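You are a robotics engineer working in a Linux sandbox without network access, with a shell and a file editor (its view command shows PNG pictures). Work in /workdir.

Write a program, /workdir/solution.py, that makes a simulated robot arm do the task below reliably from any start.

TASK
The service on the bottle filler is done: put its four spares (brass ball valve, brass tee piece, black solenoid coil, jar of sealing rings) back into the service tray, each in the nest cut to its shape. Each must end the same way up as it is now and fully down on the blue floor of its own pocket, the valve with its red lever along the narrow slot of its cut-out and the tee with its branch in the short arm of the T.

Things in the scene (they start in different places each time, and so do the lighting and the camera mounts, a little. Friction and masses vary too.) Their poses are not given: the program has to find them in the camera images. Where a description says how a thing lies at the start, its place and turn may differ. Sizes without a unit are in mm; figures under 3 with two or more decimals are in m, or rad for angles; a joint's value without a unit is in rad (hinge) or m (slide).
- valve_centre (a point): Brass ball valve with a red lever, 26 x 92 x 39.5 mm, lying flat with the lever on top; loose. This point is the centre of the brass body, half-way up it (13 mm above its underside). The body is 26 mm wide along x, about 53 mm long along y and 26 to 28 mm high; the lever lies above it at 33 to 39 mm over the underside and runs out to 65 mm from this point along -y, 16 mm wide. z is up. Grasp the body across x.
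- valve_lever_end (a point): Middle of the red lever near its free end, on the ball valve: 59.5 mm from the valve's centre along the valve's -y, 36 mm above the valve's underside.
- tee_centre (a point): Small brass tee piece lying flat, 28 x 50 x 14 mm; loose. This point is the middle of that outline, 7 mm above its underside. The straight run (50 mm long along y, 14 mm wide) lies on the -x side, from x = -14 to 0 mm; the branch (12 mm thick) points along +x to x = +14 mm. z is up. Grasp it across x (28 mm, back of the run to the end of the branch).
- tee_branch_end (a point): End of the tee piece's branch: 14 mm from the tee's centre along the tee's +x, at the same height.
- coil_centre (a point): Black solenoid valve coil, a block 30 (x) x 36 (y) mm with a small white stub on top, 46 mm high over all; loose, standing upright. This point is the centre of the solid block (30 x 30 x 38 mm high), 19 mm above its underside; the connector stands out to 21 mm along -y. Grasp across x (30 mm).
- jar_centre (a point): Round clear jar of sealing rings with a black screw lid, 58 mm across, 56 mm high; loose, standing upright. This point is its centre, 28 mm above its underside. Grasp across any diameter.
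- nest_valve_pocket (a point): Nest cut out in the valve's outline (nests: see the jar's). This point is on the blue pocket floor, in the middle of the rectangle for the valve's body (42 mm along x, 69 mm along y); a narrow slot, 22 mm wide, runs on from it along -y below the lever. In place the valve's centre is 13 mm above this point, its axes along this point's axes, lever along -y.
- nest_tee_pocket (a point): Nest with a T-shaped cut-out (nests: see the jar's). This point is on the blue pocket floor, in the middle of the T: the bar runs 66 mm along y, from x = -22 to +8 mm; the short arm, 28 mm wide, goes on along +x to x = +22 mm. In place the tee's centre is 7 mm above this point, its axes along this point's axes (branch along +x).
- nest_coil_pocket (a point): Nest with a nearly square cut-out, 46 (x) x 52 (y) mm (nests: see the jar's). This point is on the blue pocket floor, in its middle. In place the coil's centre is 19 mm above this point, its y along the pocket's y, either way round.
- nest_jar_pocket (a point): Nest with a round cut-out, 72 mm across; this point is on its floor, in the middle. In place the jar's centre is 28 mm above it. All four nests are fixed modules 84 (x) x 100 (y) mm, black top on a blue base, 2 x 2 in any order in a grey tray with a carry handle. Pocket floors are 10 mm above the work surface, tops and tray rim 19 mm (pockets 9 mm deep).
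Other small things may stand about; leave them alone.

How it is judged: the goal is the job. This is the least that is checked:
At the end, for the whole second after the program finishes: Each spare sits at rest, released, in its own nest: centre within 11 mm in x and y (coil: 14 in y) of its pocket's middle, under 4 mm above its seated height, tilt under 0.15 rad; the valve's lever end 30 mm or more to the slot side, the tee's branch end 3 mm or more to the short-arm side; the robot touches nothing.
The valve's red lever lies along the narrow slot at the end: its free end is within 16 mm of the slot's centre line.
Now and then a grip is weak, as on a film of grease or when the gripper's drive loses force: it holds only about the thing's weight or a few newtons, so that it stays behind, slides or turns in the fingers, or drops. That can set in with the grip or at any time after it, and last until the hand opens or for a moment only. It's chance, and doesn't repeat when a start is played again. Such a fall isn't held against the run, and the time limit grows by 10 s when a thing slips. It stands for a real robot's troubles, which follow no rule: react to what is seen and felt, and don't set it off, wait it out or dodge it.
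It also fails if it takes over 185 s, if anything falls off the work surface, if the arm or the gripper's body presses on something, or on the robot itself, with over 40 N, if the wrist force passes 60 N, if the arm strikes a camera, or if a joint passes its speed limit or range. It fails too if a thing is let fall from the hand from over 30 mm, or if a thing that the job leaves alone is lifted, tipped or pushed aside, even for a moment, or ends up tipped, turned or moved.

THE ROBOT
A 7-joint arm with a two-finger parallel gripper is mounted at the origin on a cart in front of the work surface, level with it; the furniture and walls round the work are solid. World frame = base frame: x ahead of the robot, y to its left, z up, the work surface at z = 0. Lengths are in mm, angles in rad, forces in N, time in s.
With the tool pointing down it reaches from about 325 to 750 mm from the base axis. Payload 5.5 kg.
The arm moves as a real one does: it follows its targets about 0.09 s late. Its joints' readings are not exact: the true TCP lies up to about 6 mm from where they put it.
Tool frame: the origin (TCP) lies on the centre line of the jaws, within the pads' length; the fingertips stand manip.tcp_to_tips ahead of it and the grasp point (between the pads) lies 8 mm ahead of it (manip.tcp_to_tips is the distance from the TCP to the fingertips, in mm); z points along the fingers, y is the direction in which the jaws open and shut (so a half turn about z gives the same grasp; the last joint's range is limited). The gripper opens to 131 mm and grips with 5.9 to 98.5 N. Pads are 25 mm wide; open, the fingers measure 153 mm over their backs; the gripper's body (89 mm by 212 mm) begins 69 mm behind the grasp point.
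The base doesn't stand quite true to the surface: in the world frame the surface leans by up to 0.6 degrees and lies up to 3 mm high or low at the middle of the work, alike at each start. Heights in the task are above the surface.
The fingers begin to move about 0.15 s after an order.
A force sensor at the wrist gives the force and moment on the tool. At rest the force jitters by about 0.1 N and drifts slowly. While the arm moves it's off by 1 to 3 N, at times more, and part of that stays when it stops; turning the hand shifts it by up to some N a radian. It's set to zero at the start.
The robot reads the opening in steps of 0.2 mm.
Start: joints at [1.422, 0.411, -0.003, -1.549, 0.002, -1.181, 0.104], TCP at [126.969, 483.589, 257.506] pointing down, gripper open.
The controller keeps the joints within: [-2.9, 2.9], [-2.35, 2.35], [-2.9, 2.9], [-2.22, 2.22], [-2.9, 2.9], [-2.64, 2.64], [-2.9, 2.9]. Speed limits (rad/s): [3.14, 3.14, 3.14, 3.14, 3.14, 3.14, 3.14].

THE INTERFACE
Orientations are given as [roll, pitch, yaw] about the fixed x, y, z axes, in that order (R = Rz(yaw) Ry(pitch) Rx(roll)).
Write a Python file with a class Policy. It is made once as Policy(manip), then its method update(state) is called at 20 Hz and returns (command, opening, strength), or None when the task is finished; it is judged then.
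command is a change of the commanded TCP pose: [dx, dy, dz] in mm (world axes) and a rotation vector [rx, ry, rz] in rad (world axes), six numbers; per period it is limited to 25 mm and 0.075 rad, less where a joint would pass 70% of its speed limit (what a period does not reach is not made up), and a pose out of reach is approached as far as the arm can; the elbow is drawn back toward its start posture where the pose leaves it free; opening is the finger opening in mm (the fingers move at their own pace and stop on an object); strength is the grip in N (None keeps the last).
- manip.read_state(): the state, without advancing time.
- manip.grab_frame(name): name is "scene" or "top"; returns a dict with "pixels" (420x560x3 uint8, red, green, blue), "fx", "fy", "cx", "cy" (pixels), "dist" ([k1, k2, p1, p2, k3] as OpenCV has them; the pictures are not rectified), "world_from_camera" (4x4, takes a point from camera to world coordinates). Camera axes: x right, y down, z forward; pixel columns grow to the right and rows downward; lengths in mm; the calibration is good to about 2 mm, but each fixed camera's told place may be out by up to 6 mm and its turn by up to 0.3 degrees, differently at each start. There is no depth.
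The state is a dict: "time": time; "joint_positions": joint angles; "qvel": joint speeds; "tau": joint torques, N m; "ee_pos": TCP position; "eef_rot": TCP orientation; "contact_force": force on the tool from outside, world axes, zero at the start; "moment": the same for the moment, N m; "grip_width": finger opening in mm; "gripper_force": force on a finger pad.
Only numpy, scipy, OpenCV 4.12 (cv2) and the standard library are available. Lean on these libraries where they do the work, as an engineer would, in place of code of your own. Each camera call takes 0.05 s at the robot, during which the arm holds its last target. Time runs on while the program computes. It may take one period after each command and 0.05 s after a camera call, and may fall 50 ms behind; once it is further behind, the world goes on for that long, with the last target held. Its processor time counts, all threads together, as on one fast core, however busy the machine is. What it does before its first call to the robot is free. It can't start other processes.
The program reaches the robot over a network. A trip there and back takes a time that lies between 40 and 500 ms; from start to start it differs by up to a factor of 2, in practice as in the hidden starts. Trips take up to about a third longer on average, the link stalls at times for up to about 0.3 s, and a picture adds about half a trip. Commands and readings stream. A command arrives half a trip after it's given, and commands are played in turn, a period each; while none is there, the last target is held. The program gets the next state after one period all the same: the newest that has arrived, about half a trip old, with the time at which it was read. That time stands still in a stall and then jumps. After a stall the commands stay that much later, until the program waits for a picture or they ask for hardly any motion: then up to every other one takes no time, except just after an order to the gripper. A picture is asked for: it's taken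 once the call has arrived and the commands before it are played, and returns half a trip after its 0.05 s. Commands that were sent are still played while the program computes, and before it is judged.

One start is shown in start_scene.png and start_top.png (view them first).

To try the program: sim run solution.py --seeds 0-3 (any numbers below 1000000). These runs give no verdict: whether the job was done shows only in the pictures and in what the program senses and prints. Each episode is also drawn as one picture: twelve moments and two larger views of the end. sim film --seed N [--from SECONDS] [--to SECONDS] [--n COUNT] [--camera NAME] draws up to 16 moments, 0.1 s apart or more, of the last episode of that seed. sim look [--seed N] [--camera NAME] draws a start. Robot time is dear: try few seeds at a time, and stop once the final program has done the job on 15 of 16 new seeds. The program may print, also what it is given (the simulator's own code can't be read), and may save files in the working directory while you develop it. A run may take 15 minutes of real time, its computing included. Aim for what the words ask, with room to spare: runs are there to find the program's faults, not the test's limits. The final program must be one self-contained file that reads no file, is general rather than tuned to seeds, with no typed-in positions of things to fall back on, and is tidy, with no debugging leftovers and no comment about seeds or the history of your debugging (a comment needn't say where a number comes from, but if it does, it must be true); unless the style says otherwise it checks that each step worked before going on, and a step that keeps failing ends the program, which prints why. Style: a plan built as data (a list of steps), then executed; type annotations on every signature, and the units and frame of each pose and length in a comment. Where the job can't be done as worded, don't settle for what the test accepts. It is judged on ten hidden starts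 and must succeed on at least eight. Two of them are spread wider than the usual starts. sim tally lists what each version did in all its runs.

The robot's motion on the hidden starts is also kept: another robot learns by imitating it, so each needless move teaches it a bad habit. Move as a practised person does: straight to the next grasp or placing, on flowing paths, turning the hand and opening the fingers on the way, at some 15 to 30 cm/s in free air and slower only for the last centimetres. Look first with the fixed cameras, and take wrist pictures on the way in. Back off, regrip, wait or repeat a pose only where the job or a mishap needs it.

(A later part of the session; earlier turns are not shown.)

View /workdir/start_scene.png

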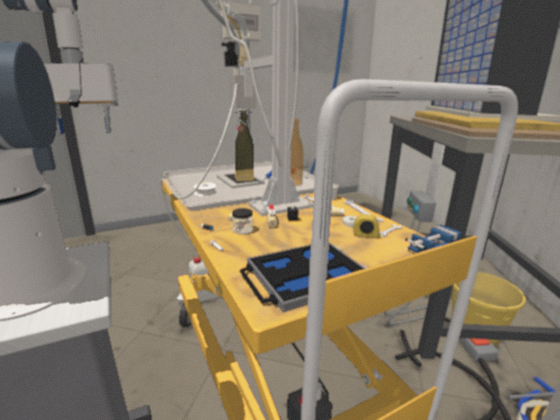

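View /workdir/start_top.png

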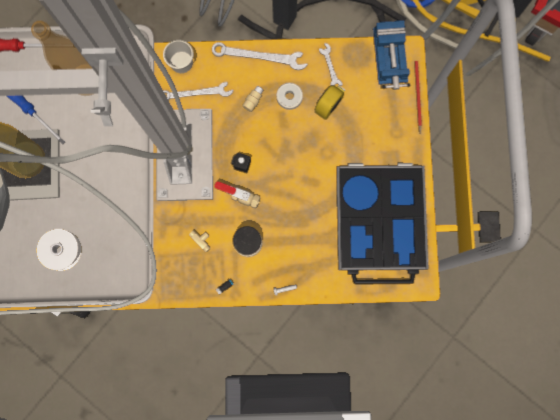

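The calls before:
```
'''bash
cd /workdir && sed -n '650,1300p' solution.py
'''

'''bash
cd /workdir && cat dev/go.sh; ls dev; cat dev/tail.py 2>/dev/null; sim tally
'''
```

```text
    mask = np.zeros(view.pixels.shape[:2], np.uint8)
    for solid in solids:
        cv2.fillConvexPoly(mask, cv2.convexHull(view.project(solid).round().astype(np.int32)), 1)
    return cv2.dilate(mask, ring(4, -1))


def body_outline(view: View, arm: Posture) -> Array:
    """The outline of the gripper's body in the picture, px."""
    rim = disc(BODY_CORNER) + np.sign(disc(1)) * (BODY_HALF - BODY_CORNER)
    solid = np.vstack([np.c_[rim, np.full(len(rim), z)] for z in BODY_SPAN])
    return cv2.convexHull(view.project(arm.tcp + arm.tool.apply(solid)))[:, 0]


def body_edge(view: View, arm: Posture) -> tuple[Array, Array]:
    """Points (px) along that outline which the arm does not hide, and their outward normals."""
    corners = body_outline(view, arm)
    sides = np.roll(corners, -1, 0) - corners
    starts = np.r_[0, np.linalg.norm(sides, axis=1).cumsum()]
    along = np.arange(0, starts[-1], 1.5)
    side = np.searchsorted(starts, along, "right") - 1
    tangents = unit(sides[side])
    points = corners[side] + tangents * (along - starts[side])[:, None]
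    shown = sample(arm_mask(view, arm), points[None])[0] == 0
    return points[shown], tangents[shown] @ [[0, -1], [1, 0]]


def firmness(normals: Array) -> float:
    """How many edge points, in effect, fix a shift in its least well fixed direction."""
    return float(np.linalg.eigvalsh(normals.T @ normals)[0])


def hand_would_show(view: View, pose: Array) -> bool:
    """Whether the gripper at the hand pose would stand out against the table in this picture."""
    points, normals = body_edge(view, expected_posture(pose))
    if len(points) == 0:
        return False
    behind = points[:, None] + np.array([-4, 0, 4, 8])[:, None] * normals[:, None]
    return firmness(normals[sample(yellowness(view.pixels), behind).min(1) > 0.9]) > 11


def camera_error(view: View, arm: Posture) -> Array:
    """How far, mm in world xy, the picture shows the gripper's body from where the arm has it."""
    points, normals = body_edge(view, arm)
    if firmness(normals) < 6:
        raise Setback("the hand is hidden from the camera")
    table = yellowness(view.pixels)
    shifts = np.array(list(itertools.product(range(-13, 14), repeat=2)))[:, None]  # px
    contrast = sample(table, points + shifts + 1.5 * normals) - sample(table, points + shifts - 1.5 * normals)
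    coarse = shifts[contrast.sum(1).argmax(), 0]

    steps = np.arange(-3.5, 3.6, 0.25)  # px across the edge
    across = (points + coarse)[:, None] + steps[:, None] * normals[:, None]
    shades = sample(table, across)
    clean = (shades[:, :3].max(1) < 0.1) & (shades[:, -3:].min(1) > 0.9)
    normals = normals[clean]
    if firmness(normals) < 6:
        raise Setback("the hand does not stand out against the table")
    warmth = sample(view.pixels[..., 0] - view.pixels[..., 2], across[clean])
    outside = ramp(warmth, warmth[:, :3].mean(1, keepdims=True), warmth[:, -3:].mean(1, keepdims=True))
    edge = steps[-1] + 0.125 - 0.25 * outside.sum(1)
    fine = least_squares(lambda shift: normals @ shift - edge, np.zeros(2), loss="soft_l1", f_scale=0.3)
    if np.median(abs(fine.fun)) > 0.5:
        raise Setback("the hand's outline does not match")

    middle = arm.tcp + arm.tool.apply([0, 0, np.mean(BODY_SPAN)])
    moved = view.project(middle + np.array([[0, 0, 0], [10, 0, 0], [0, 10, 0]]))
    return np.linalg.solve((moved[1:] - moved[0]).T / 10, coarse + fine.x)


def in_sight(view: View, arm: Posture, nest: Spot) -> bool:
    """Whether the robot leaves the nest and what stands in it uncovered."""
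    mask = cv2.fillConvexPoly(arm_mask(view, arm), body_outline(view, arm).round().astype(np.int32), 1)
    rim = nest.at(disc(55))
    return not sample(mask, view.project(np.stack([np.c_[rim, np.full(len(rim), z)] for z in (TRAY_TOP, 60)]))).any()


# ------------------------------------------------------------------------------------- the plan


@dataclass(frozen=True)
class Move:
    """Rise, cross over and come down, blended into one sweep."""

    goal: Array  # hand pose
    cruise: float  # mm, world z that the fingertips keep above while crossing
    slack: float  # mm below cruise at which the crossing may begin and end
    bow: float  # mm by which the path bends to the left of the straight line
    opening: float  # mm between the fingers on arrival
    holding: str | None = None


@dataclass(frozen=True)
class Calibrate:
    """Measure the camera's error on the hand, then plan the job for the spares in this order."""

    order: tuple[str, ...]


@dataclass(frozen=True)
class Grip:
    """Close on a spare, and meanwhile check the spares already put back."""

    name: str
    width: float  # mm between the jaws


@dataclass(frozen=True)
class Release:
    """Let go of a spare that is in its nest."""

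    name: str
    spot: Spot
    opening: float  # mm


@dataclass(frozen=True)
class Survey:
    """Find everything afresh and plan from there."""


@dataclass(frozen=True)
class Inspect:
    """Check that all four spares are seated."""


Step = Move | Calibrate | Grip | Release | Survey | Inspect


@dataclass(frozen=True)
class Transfer:
    """One way to bring a spare to its nest."""

    steps: tuple[Move, Grip, Move, Release]
    cost: float  # s, with penalties
    hazard: float  # mm by which the robot's margin reaches into the furniture


def crossing(start: Array, goal: Array, bow: float, shares: Array) -> Array:
    """Hand poses at shares (0 to 1) of the way between two hand poses, bent to the left by bow, mm."""
    poses = start + shares[:, None] * (goal - start)
    chord = goal[:2] - start[:2]
    poses[:, :2] += np.outer(4 * shares * (1 - shares), bow * chord[::-1] * [-1, 1] / max(np.linalg.norm(chord), 1))
    return poses


def crossing_time(start: Array, goal: Array, bow: float = 0.0) -> float:
    """Time, s, between two hand poses at full speed."""
    return max(np.hypot(np.linalg.norm(goal[:2] - start[:2]), 3 * bow) / SPEED, np.linalg.norm(goal[3:] - start[3:]) / TURN_SPEED)


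def easing(steady: float, blend: float) -> Array:
    """Progress, 0 to 1 each period, of a motion that takes steady (s) at full speed, smoothed over blend (s)."""
    speed = np.convolve(np.ones(max(1, int(np.ceil(steady / PERIOD)))), np.hanning(round(blend / PERIOD) + 2)[1:-1])
    return np.r_[0, speed.cumsum() / speed.sum()]


def trajectory(start: Array, move: Move) -> tuple[Array, int]:
    """The hand pose in each period of a move, and the period in which the crossing gets going."""
    first, last = start.copy(), move.goal.copy()
    first[2], last[2] = max(start[2], move.cruise), max(move.goal[2], move.cruise)
    up, down = first[2] - start[2], last[2] - move.goal[2]
    rise = up * easing(up / 220, 0.35)
    fall = down * easing(down / 200, 0.9 if move.holding else 0.6)
    over = easing(max(crossing_time(first, last, move.bow), abs(last[2] - first[2]) / SPEED), 0.7)
    swept = over * (np.linalg.norm(last[:2] - first[:2]) + 50 * np.linalg.norm(last[3:] - first[3:]))  # mm at the fingers
    leaves, arrives = np.sum(swept <= 2.5) - 1, np.sum(swept < swept[-1] - 2.0)
    cross_at = max(0, np.sum(rise < up - move.slack) - leaves)
    fall_at = max(0, cross_at + arrives - np.sum(fall <= move.slack) + 1)
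    ticks = np.arange(1, max(len(rise), cross_at + len(over), fall_at + len(fall)))
    poses = crossing(first, last, move.bow, over.take(ticks - cross_at, mode="clip"))
    poses[:, 2] += rise.take(ticks, mode="clip") - up - fall.take(ticks - fall_at, mode="clip")
    moving = np.linalg.norm((poses - move.goal) * [1, 1, 1, 100, 100, 100], axis=1) > 0.5
    return np.vstack([poses[moving], move.goal]), int(min(cross_at + leaves, moving.sum()))


def plan_move(start: Array, goal: Array, opening: float, obstacles: Array, holding: str | None = None,
              load: Array | None = None) -> tuple[Move, float, float]:
    """The best move between two hand poses over the obstacles (blocks), its penalty (s) and its hazard (mm).

    load is the underside of the spare held: points (n, 3), mm from the fingertips in axes that turn with the hand's yaw.
    """
    clearance = 22.0 if holding else 28.0  # mm over whatever is crossed
    shares = np.linspace(0, 1, 3 + int(crossing_time(start, goal) / 0.12))
    swing = np.interp(shares, [0, 0.6], [0.25, max(0.25, 0.16 + 0.08 * (start[3] - goal[3]))])  # the elbow shares in a turn
    best: tuple[Move, float, float] | None = None
    for bow in (0, -45, 45, -90, 90):
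        cost = abs(bow) * 0.007
        if best and cost >= best[1]:
            break
        poses = crossing(start, goal, bow, shares) * [1, 1, 0, 1, 1, 1]
        centres, radii = hand_spheres(poses, opening)
        lowest = centres[..., 2] - radii + 2.5
        if holding:
            carried = poses[:, None, :3] + load @ Rotation.from_euler("z", poses[:, 3]).as_matrix().transpose(0, 2, 1)
            centres, lowest = np.hstack([centres, carried]), np.hstack([lowest, carried[..., 2]])
            radii = np.r_[radii, np.full(len(load), SPARES[holding].rounding)]
        crossed = gaps(centres, obstacles)[0] < radii[:, None] + 12
        cruise = clearance + (np.where(crossed, obstacles[:, 7], 0).max(2) - lowest).max()
        if holding:
            cost += HEIGHT_COST * max(0, cruise + load[0, 2] - clearance - TRAY_TOP)
        poses[:, 2] = np.interp(shares, [0, 1], [max(start[2], cruise), max(goal[2], cruise)])
        hazard, hoses = arm_hazard(poses[1:], opening, swing[1:])
        cost += HAZARD_COST * hazard + min(0.02 * hoses, 0.6)
        if not best or cost < best[1]:
            best = Move(goal, cruise, clearance - 10, bow, opening, holding), cost, hazard
    return best


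def holding_pose(spare: Spare, grasp: Grasp, spot: Spot, yaw: float, pitch: float, tips: float) -> Array:
    """The hand pose, at yaw and pitch (rad), that holds the spare at spot with the fingertips tips (mm) above its underside.

    The fingers are too thick to enter a pocket: there they stay above the tray's top.
    """
    xy = spot.at(np.array(grasp.point)) - spare.lead * turn(yaw) @ np.tan([pitch, -grasp.roll])
    lowest = TRAY_TOP + 2.2 if spot.base else 3.3
    return np.r_[xy, max(spot.base + tips, lowest + tip_droop(grasp, pitch)), yaw, pitch, grasp.roll]


def tip_droop(grasp: Grasp, pitch: float) -> float:
    """How far, mm, the open fingers' lowest corner hangs below their middle at this pitch, rad."""
    return PAD_HALF * abs(np.sin(pitch)) + (grasp.width / 2 + 19) * abs(np.sin(grasp.roll))


def grasp_options(start: Array, spare: Spare, spot: Spot, nest: Spot) -> list[tuple[float, Grasp, float, float, float]]:
    """Cost (s), grasp, hand yaws for taking and for putting down, and pitch (rad) of each way to move a spare, cheapest first."""
    above_it = np.linalg.norm(start[:2] - spot.xy) < 40  # then the hand is already turned to suit, and should stay so
    options = []
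    for grasp in spare.grasps:
        if spare.symmetry:
            takes = spot.yaw + grasp.yaw + np.pi * np.arange(-2, 3)
            turns = wrap(nest.yaw - spot.yaw, spare.symmetry) + spare.symmetry * np.arange(-1, 2)
        else:
            takes, turns = start[3] + np.arange(-7, 8) * 0.4, np.zeros(1)
        for take, by in itertools.product(takes, turns):
            twists = abs(np.array([take, take + by]) - [np.arctan2(at.xy[1], at.xy[0]) + 0.09 for at in (spot, nest)])
            if twists.max() > np.pi + 0.05:  # beyond the last joint's range, even with the elbow's help
                continue
            above = np.r_[spot.xy, 0, take, 0, 0]
            cost = crossing_time(start, above) + crossing_time(above, np.r_[nest.xy, 0, take + by, 0, 0])
            cost += (3.0 if above_it else 0.3) * abs(take - start[3]) + 0.3 * abs(by)
            cost += 0.7 * np.maximum(twists - 2.0, 0).sum() + grasp.price
            options += [(cost + 8 * abs(pitch) + 30 * pitch**2, grasp, take, take + by, pitch) for pitch in np.arange(-6, 7) * 0.08]
    return sorted(options, key=lambda option: option[0])


def finger_room(pick: Array, grasp: Grasp, obstacles: Array) -> tuple[float, float]:
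    """Penalty (s) for obstacles (blocks) that crowd the hand at the hand pose pick, and the opening (mm) that suits."""
    choices = []
    for gap, price in ((8, 0.0), (6, 0.3), (4, 0.9)):
        depth = intrusion(*hand_spheres(pick[None], grasp.width + 2 * gap), obstacles)
        choices.append((price + 2.5 * depth, grasp.width + 2 * gap))
        if depth == 0:
            break
    return min(choices)


def plan_transfer(start: Array, scene: Scene, name: str, shows: Callable[[Array], bool] | None = None) -> Transfer:
    """A cheap way from the hand pose start to bring one spare to its nest.

    If shows is given, grasps are preferred above which it holds for the hand pose.
    """
    spare, spot, nest = SPARES[name], scene.loose[name], scene.nests[name]
    everything, others = scene.obstacles(), scene.obstacles(without=name)
    best: Transfer | None = None
    safe_ways = 0
    for cost, grasp, take, put, pitch in grasp_options(start, spare, spot, nest):
        limit = best.cost if best else np.inf
        if cost >= limit or safe_ways == 4:
            break
        seat = replace(nest, yaw=spot.yaw + put - take)
        seat = replace(seat, xy=seat.at(np.array(spare.seat)))
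        pick = holding_pose(spare, grasp, spot, take, pitch, spare.tips)
        place = holding_pose(spare, grasp, seat, put, pitch, pick[2] - spot.base + 1.5)
        ends_hazard = arm_hazard(np.array([pick, place]), grasp.width)[0]
        if ends_hazard > 8 or cost + HAZARD_COST * ends_hazard >= limit:
            continue
        crowding, opening = finger_room(pick, grasp, others[others[:, 7] > spot.base])
        cost += crowding + intrusion(*hand_spheres(place[None], grasp.width + 12), others[1:])
        if cost >= limit:
            continue
        underside = spot.at(np.vstack([spare.bulk, (spare.bulk + np.roll(spare.bulk, 1, 0)) / 2]))
        load = np.c_[(underside - pick[:2]) @ turn(take), np.full(len(underside), spot.base - pick[2])]
        approach, approach_cost, approach_hazard = plan_move(start, pick, opening, everything)
        carry, carry_cost, carry_hazard = plan_move(pick, place, grasp.width, others, name, load)
        cost += approach_cost + carry_cost + HAZARD_COST * ends_hazard
        hazard = max(ends_hazard, approach_hazard, carry_hazard)
        if shows and cost < limit and not shows(hover(approach).goal):
            cost += 1.5
        safe_ways += hazard <= ends_hazard and crowding < 1
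        if cost < limit:
            best = Transfer((approach, Grip(name, grasp.width), carry, Release(name, seat, grasp.width + 12)), cost, hazard)
    if best is None or best.hazard > 8:
        raise Impossible(f"the {name} cannot be moved without striking the furniture")
    return best


def rank_orders(start: Array, scene: Scene) -> list[tuple[str, ...]]:
    """All orders of the loose spares, best first: short ways, little to carry them over, room for the fingers."""

    def hindrance(name: str, other: str, where: Spot) -> float:
        spare, spot, obstacle = SPARES[name], scene.loose[name], SPARES[other].block(where)[None]
        route = np.linspace(np.r_[spot.xy, 0], np.r_[scene.nests[name].xy, 0], 20)
        room = gaps(route, obstacle)[0]
        crossed, in_the_nest = room.min() < 45, where.base > 0 and room[-1, 0] < 32
        grasp = spare.grasps[0]
        pick = holding_pose(spare, grasp, spot, spot.yaw + grasp.yaw, 0, spare.tips)
        crowding = finger_room(pick, grasp, obstacle)[0] if spare.symmetry else 0
        return crowding + 100 * in_the_nest + crossed * HEIGHT_COST * max(0, obstacle[0, 7] - TRAY_TOP)

    pairs = list(itertools.permutations(scene.loose, 2))
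    if_loose = {(name, other): hindrance(name, other, scene.loose[other]) for name, other in pairs}
    if_seated = {(name, other): hindrance(name, other, scene.nests[other]) for name, other in pairs}

    def cost(order: tuple[str, ...]) -> float:
        origins = [start[:2]] + [scene.nests[name].xy for name in order]
        travel = sum(np.linalg.norm(scene.loose[name].xy - origin) for name, origin in zip(order, origins)) / SPEED
        return travel + sum(if_loose[early, late] + if_seated[late, early] for early, late in itertools.combinations(order, 2))

    return sorted(itertools.permutations(scene.loose), key=cost)


def hover(approach: Move) -> Move:
    """The approach, ended while it is coming down and still well above the spare."""
    goal = np.r_[approach.goal[:2], approach.cruise, approach.goal[3:]]
    return replace(approach, goal=goal, cruise=approach.cruise + 22, slack=5.0)


def plan_calibration(start: Array, scene: Scene, view: View) -> list[Step]:
    """Go to above the first spare and look at the hand there.

    That spare is one over which the camera will see the hand, and that is not hard by the furniture.
    """
    orders = rank_orders(start, scene)
    for first in dict.fromkeys(order[0] for order in orders):
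        transfer = plan_transfer(start, scene, first, lambda pose: hand_would_show(view, pose))
        approach = hover(transfer.steps[0])
        if not approach.goal[4:].any() and transfer.hazard == 0 and hand_would_show(view, approach.goal):
            return [approach, Calibrate(next(order for order in orders if order[0] == first))]
    return [plan_retreat(start, HAND_IN_VIEW, 80), Calibrate(orders[0])]


def plan_job(start: Array, scene: Scene, order: Sequence[str]) -> list[Step]:
    """All steps from the hand pose start to the end of the job, with the loose spares in this order."""
    steps: list[Step] = []
    for name in order:
        approach, grip, carry, release = plan_transfer(start, scene, name).steps
        steps += [approach, grip, carry, release]
        start = carry.goal
        loose = {other: spot for other, spot in scene.loose.items() if other != name}
        scene = replace(scene, loose=loose, seated=scene.seated | {name: release.spot})
    if steps:
        away = np.r_[CLEAR_OF_TRAY[:3], np.clip(start[3], -2.4, 2.8), 0, 0]
        steps += [plan_move(start, away, steps[-1].opening, scene.obstacles())[0], Inspect()]
    return steps


def plan_retreat(start: Array, goal: Array, opening: float) -> Move:
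    """A move to the hand pose goal, or its half-turned twin, high over whatever may lie on the table."""
    goal = goal.copy()
    goal[3] = min((yaw for yaw in goal[3] + np.pi * np.arange(-1, 2) if abs(yaw - np.arctan2(goal[1], goal[0])) < 2.7),
                  key=lambda yaw: abs(yaw - start[3]))
    anything = fixture(*WORK_AREA.T.ravel(), 0, TRAY_TOP + max(spare.height for spare in SPARES.values()))
    return plan_move(start, goal, opening, anything[None])[0]


# ------------------------------------------------------------------------------------- execution


class Policy:
    """Executes the plan, one command each period."""

    def __init__(self, manip: Any) -> None:
        self.manip = manip
        self.state: State = {}
        self.pose = np.r_[START_TCP, START_YAW, 0.0, 0.0]  # hand pose last commanded
        self.pose[2] -= TIPS + SURFACE @ np.r_[1, START_TCP[:2]]
        self.opening = 131.0  # mm, last commanded
        self.error = np.zeros(2)  # mm, world xy: the top camera's error
        self.calibrated = False
        self.scene: Scene | None = None
        self.unchecked: set[str] = set()  # spares put back but not yet seen seated
        self.gripped_at = self.pose  # hand pose of the last grip
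        self.held_width = 0.0  # mm, opening as gripped
        self.narrowest = 0.0  # mm, least opening since then
        self.plan: list[Step] = [Survey()]
        self.commands = self.run()

    def update(self, state: State) -> Command | None:
        """The next command, or None when the program has ended."""
        self.state = state
        self.narrowest = min(self.narrowest, state["grip_width"])
        return next(self.commands, None)

    def run(self) -> Iterator[Command]:
        """Work through the plan; after a setback, stand clear, look again and replan."""
        actions = {Move: self.move, Calibrate: self.calibrate, Grip: self.grip, Release: self.release,
                   Survey: self.survey, Inspect: self.inspect}
        setbacks: Counter[str] = Counter()
        try:
            while self.plan:
                step = self.plan.pop(0)
                try:
                    yield from actions[type(step)](step)
                except Setback as setback:
                    print(f"{self.state['time']:.1f} s: {setback}")
                    setbacks[str(setback)] += 1
                    if setbacks[str(setback)] >= TRIES:
                        raise Impossible(f"{setback}, {TRIES} times over") from setback
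                    self.plan = self.recovery(step)
            print(f"{self.state['time']:.1f} s: all four spares are seen seated in their nests")
        except Impossible as reason:
            print(f"Stopped: {reason}")

    def recovery(self, failed: Step) -> list[Step]:
        """The steps that follow a failed one."""
        if isinstance(failed, Survey):
            return [Survey()]
        if isinstance(failed, Calibrate):
            return [plan_retreat(self.pose, HAND_IN_VIEW, self.opening), failed]
        return [plan_retreat(self.pose, CLEAR_OF_TABLE, self.opening), Survey()]

    def command(self, pose: Array) -> Command:
        """The command that takes the target to the hand pose."""
        (old, new), tool = tool_frames(np.array([self.pose, pose]))
        self.pose = pose.copy()
        return np.r_[new - old, (tool[1] * tool[0].inv()).as_rotvec()], self.opening, GRIP_FORCE

    def wait(self, done: Callable[[], bool], patience: float) -> Iterator[Command]:
        """Hold still until done, or for patience, s."""
        for _ in range(round(patience / PERIOD)):
            if done():
                return
            yield self.command(self.pose)

    def pause(self, duration: float) -> Iterator[Command]:
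        """Hold still for duration, s."""
        yield from self.wait(lambda: False, duration)

    def work_fingers(self, opening: float, acting: float) -> Iterator[Command]:
        """Order the opening, mm, give the fingers acting, s, and then ease the hand up.

        A hand that has just come down sags a few mm while its joints' friction turns round.
        """
        self.opening = opening
        yield from self.pause(acting)
        for _ in range(3):
            yield self.command(self.pose + [0, 0, 1.2, 0, 0, 0])

    def fingers_stopped(self, since: float) -> Callable[[], bool]:
        """A test of whether the fingers, closing from the opening since (mm), have met something or each other."""
        widths: list[float] = []

        def stopped() -> bool:
            widths.append(self.state["grip_width"])
            pressing = self.state["gripper_force"] > 0.5 * GRIP_FORCE
            still = len(widths) > 10 and np.ptp(widths[-10:]) < 0.5
            return widths[-1] < since - 1.5 and (pressing or still or widths[-1] < EMPTY)

        return stopped

    def look(self) -> View:
        """A picture from the top camera, with the state brought up to date."""
        view = View(self.manip.grab_frame("top"), self.error)
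        self.state = self.manip.read_state()
        return view

    def resync(self) -> None:
        """With the hand at rest in free air: adopt its measured pose if the controller has dropped part of a move."""
        tcp, _ = tool_frames(self.pose)
        roll, pitch, yaw = self.state["eef_rot"]
        miss = np.r_[self.state["ee_pos"] - tcp, wrap(np.array([yaw, pitch, roll - np.pi]) - self.pose[3:])]
        if np.linalg.norm(miss[:3]) > 7.0 or np.linalg.norm(miss[3:]) > 0.04:
            self.pose = self.pose + miss

    def move(self, step: Move) -> Iterator[Command]:
        """Make a move, watching the wrist force and the grip."""
        poses, crossing_at = trajectory(self.pose, step)
        pressed_at_start = np.linalg.norm(self.state["contact_force"]) > KNOCK_FORCE
        for tick, pose in enumerate(poses):
            if not step.holding and tick >= crossing_at:
                self.opening = step.opening
            setting_down = step.holding and np.linalg.norm(pose[:2] - step.goal[:2]) < 3  # the grip then limits the force
            trouble = None
            if step.holding and not self.holds():
                trouble = f"the {step.holding} slipped from the fingers"
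            elif not (pressed_at_start or setting_down) and np.linalg.norm(self.state["contact_force"]) > KNOCK_FORCE:
                trouble = "the hand met something"
            if trouble:
                yield from self.brake(poses[tick:])
                if step.holding:
                    yield from self.unload(step)
                raise Setback(trouble)
            yield self.command(pose)

    def brake(self, ahead: Array) -> Iterator[Command]:
        """Stop within a few periods, coming no lower on the way to the hand poses ahead."""
        stride = ahead[0] - self.pose
        stride[2] = max(stride[2], 0)
        for share in (0.6, 0.3, 0.1):
            yield self.command(self.pose + share * stride)

    def holds(self) -> bool:
        """Whether the fingers have stayed about as far apart as when they gripped."""
        return self.narrowest > self.held_width - 5

    def unload(self, carry: Move) -> Iterator[Command]:
        """After a carry was broken off: take whatever still hangs in the fingers back to where it lay, and open them."""
        if not self.holds():
            yield from self.wait(self.fingers_stopped(self.held_width), 1.0)
        if self.state["grip_width"] > EMPTY:
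            spare, back = SPARES[carry.holding], self.gripped_at.copy()
            back[2] += 2.0 if self.holds() else spare.height - spare.tips - 3
            for pose in trajectory(self.pose, replace(carry, goal=back, cruise=carry.cruise + 10, bow=-carry.bow / 2))[0]:
                yield self.command(pose)
            yield from self.let_go(carry.opening + 16)
        self.opening = carry.opening + 16

    def let_go(self, opening: float) -> Iterator[Command]:
        """Open the fingers to opening, mm, and wait until they have begun to part."""
        width = self.state["grip_width"]
        yield from self.work_fingers(opening, 0.1)
        yield from self.wait(lambda: self.state["grip_width"] > min(width + 2, opening - 2), 2.5)

    def survey(self, _: Survey) -> Iterator[Command]:
        """Find the spares and plan on."""
        view = self.look()
        self.scene = survey(view, self.scene.nests if self.scene else None)
        self.unchecked.clear()
        if self.calibrated:
            self.resync()
            self.plan = plan_job(self.pose, self.scene, rank_orders(self.pose, self.scene)[0])
        else:
            self.plan = plan_calibration(self.pose, self.scene, view)
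        yield self.command(self.pose)

    def calibrate(self, step: Calibrate) -> Iterator[Command]:
        """Tie the camera to the arm and plan the job."""
        yield from self.pause(0.2)
        view = self.look()
        self.resync()
        self.error = camera_error(view, measured_posture(self.state))
        self.calibrated = True
        self.scene = self.scene.shifted(-self.error)
        self.plan = plan_job(self.pose, self.scene, step.order)

    def grip(self, step: Grip) -> Iterator[Command]:
        """Close the fingers and check that the spare is between them."""
        wide, self.gripped_at = self.opening, self.pose
        yield from self.pause(0.1)
        yield from self.work_fingers(0.0, 0.2)
        astray = self.astray(self.look()) if self.unchecked else []
        yield from self.wait(self.fingers_stopped(wide), 2.5)
        self.held_width = self.narrowest = self.state["grip_width"]
        if astray or not -4 < self.held_width - step.width < 7:
            yield from self.let_go(wide)
            raise Setback(f"the {astray[0]} is not in its nest" if astray else f"the {step.name} is not squarely in the fingers")

    def release(self, step: Release) -> Iterator[Command]:
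        """Open the fingers and check that the spare was still between them."""
        yield from self.pause(0.05)
        yield from self.work_fingers(step.opening, 0.1)
        yield from self.wait(lambda: self.state["grip_width"] > self.held_width + 2, 2.5)
        if self.state["grip_width"] <= self.held_width + 2:
            raise Setback("the fingers did not open")
        if not self.holds():
            raise Setback(f"the {step.name} slipped from the fingers")
        self.unchecked.add(step.name)

    def astray(self, view: View) -> list[str]:
        """Those unchecked spares that the picture shows not to be seated; the ones it shows seated are ticked off."""
        arm, nests = measured_posture(self.state), self.scene.nests
        shown = [name for name in sorted(self.unchecked) if in_sight(view, arm, nests[name])]
        self.unchecked.difference_update(shown)
        return [name for name in shown if not find_seated(view, name, nests[name])]

    def inspect(self, _: Inspect) -> Iterator[Command]:
        """Check all four nests."""
        yield self.command(self.pose)
        view = self.look()
        for name, nest in self.scene.nests.items():
            if not find_seated(view, name, nest):
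                raise Setback(f"the {name} is not in its nest")
```

```text
cat /workdir/solution.py /workdir/dev/tail.py > /workdir/dev/logged.py; cd /workdir; sim run dev/logged.py --seeds $1
fault.py
faulty.py
go.sh
gof.sh
hand.py
kin.py
kin2.py
logged.py
probe0.py
probe1.py
probe2.py
probe3.py
rect.py
show.py
t.py
t2.py
t3.py
t4.py
t5.py
tail.py
tb.py
tc.py
te.py
tf.py
tl.py
tp.py
tq.py
ts.py
tt.py
tv.py
tv2.py
tv3.py
vision.py

# ---- development logging
np.set_printoptions(suppress=True,linewidth=200)
import pickle as _pk, time as _tm
_Base = Policy
class _Spy:
    def __init__(s, m, fr): s.m=m; s.fr=fr
    def grab_frame(s, n):
        f=s.m.grab_frame(n); s.fr.append((f, s.m.read_state())); return f
    def read_state(s): return s.m.read_state()
class Policy(_Base):
    def __init__(s, manip):
        s.fr=[]; s.log=[]; s.ev=[]
        super().__init__(_Spy(manip, s.fr))
    def grip(s, step):
        yield from super().grip(step)
        tcp,_=tool_frames(s.pose)
        print(f"{s.state['time']:.1f} grip {step.name} w={s.held_width:.1f} f={s.state['gripper_force']:.1f} pose={s.pose.round(2)} miss={(s.state['ee_pos']-tcp).round(1)} F={s.state['contact_force'].round(1)} q7={s.state['joint_positions'][6]:.2f} unchecked={s.unchecked}")
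    def release(s, step):
        k=len(s.log); w=s.held_width
        yield from super().release(step)
        tcp,_=tool_frames(s.pose); F=max((l[0]['contact_force'] for l in s.log[k:]),key=np.linalg.norm)
        s.ev.append(step)
        print(f"{s.state['time']:.1f} release {step.name} miss={(s.state['ee_pos']-tcp).round(1)} Fmax={F.round(1)} q7={s.state['joint_positions'][6]:.2f}")
    def calibrate(s, step):
        yield from super().calibrate(step)
        print(f"{s.state['time']:.1f} camera error {s.error.round(1)}")
    def update(s, state):
        c=super().update(state)
        s.log.append((state, s.pose.copy(), s.opening))
        if c is None:
            fn=f'/workdir/data/r_{int(_tm.time()*100)%10**9}.pkl'
            nests={n:(k.xy,k.yaw) for n,k in s.scene.nests.items()} if s.scene else None
            _pk.dump(dict(fr=s.fr,log=s.log,error=s.error,nests=nests,want={e.name:(e.spot.xy,e.spot.yaw) for e in s.ev}),open(fn,'wb')); print(fn)
            Q=[l[0] for l in s.log];Fz=[np.linalg.norm(q['contact_force']) for q in Q];k=int(np.argmax(Fz));near=999
            for q in Q[::2]:
                m=measured_posture(q);up=-m.tool.apply([0,0,1]);ah=np.cross(m.wrist_axis,up)
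                pts=[m.wrist+d*m.wrist_axis+47*(np.cos(a)*ah+np.sin(a)*up) for a in np.arange(16)*np.pi/8 for d in(-25,20,60,100,140)]
                pts=np.vstack([pts,m.tcp+m.tool.apply([(x,y,z) for x in(-25,0,25) for y in(-104,-70,70,104) for z in(-71,-179)])])
                dd=corner_distance(*gaps(pts,FURNITURE)).min(0)
                near=min((near,(round(dd.min(),1),int(dd.argmin()),round(q['time'],1))) if near!=999 else [(round(dd.min(),1),int(dd.argmin()),q['time'])])
            print(f"maxF {Fz[k]:.1f} at {Q[k]['time']:.1f}; nearest furniture {near}; q3 {min(q['joint_positions'][2] for q in Q):.2f}; max|q| {np.abs([q['joint_positions'] for q in Q]).max(0).round(2)}")
            v=View(s.fr[-1][0],s.error)
            for e in s.ev[-4:]:
                p=find_seated(v,e.name,s.scene.nests[e.name])
                print('   ',e.name,p and (((p.xy-e.spot.xy)@turn(e.spot.yaw if e.name!='jar' else 0)).round(1),float(round(wrap(p.yaw-e.spot.yaw),2)),round(p.score,2)))
        return c
version 1, dev/probe0.py: 2 runs, on seeds 0-1; peak wrist force 0 N, highest fall 0 mm, largest shift of a thing to be left alone 0 mm
version 2, dev/probe1.py: 1 runs, on seeds 2; peak wrist force 2 N, highest fall 0 mm, largest shift of a thing to be left alone 0 mm
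version 3, dev/probe2.py: 1 runs, on seeds 3; peak wrist force 48 N, highest fall 0 mm, largest shift of a thing to be left alone 0 mm
version 4, dev/probe2.py: 2 runs, on seeds 11,15; peak wrist force 27 N, highest fall 0 mm, largest shift of a thing to be left alone 0 mm
version 5, dev/probe3.py: 1 runs, on seeds 4; peak wrist force 2 N, highest fall 0 mm, largest shift of a thing to be left alone 0 mm
version 6, dev/logged.py: 1 runs, on seeds 4; peak wrist force 27 N, highest fall 2 mm, largest shift of a thing to be left alone 0 mm
version 7, dev/logged.py: 4 runs, on seeds 2,14,16,20; peak wrist force 19 N, highest fall 3 mm, largest shift of a thing to be left alone 0 mm
version 8, dev/logged.py: 4 runs, on seeds 14,16,23,26; peak wrist force 7 N, highest fall 3 mm, largest shift of a thing to be left alone 0 mm
version 9, dev/logged.py: 6 runs, on seeds 100-105; peak wrist force 18 N, highest fall 4 mm, largest shift of a thing to be left alone 0 mm
version 10, dev/faulty.py: 2 runs, on seeds 103,106; peak wrist force 35 N, highest fall 29 mm, largest shift of a thing to be left alone 0 mm
The program as it stands hasn't run.
```

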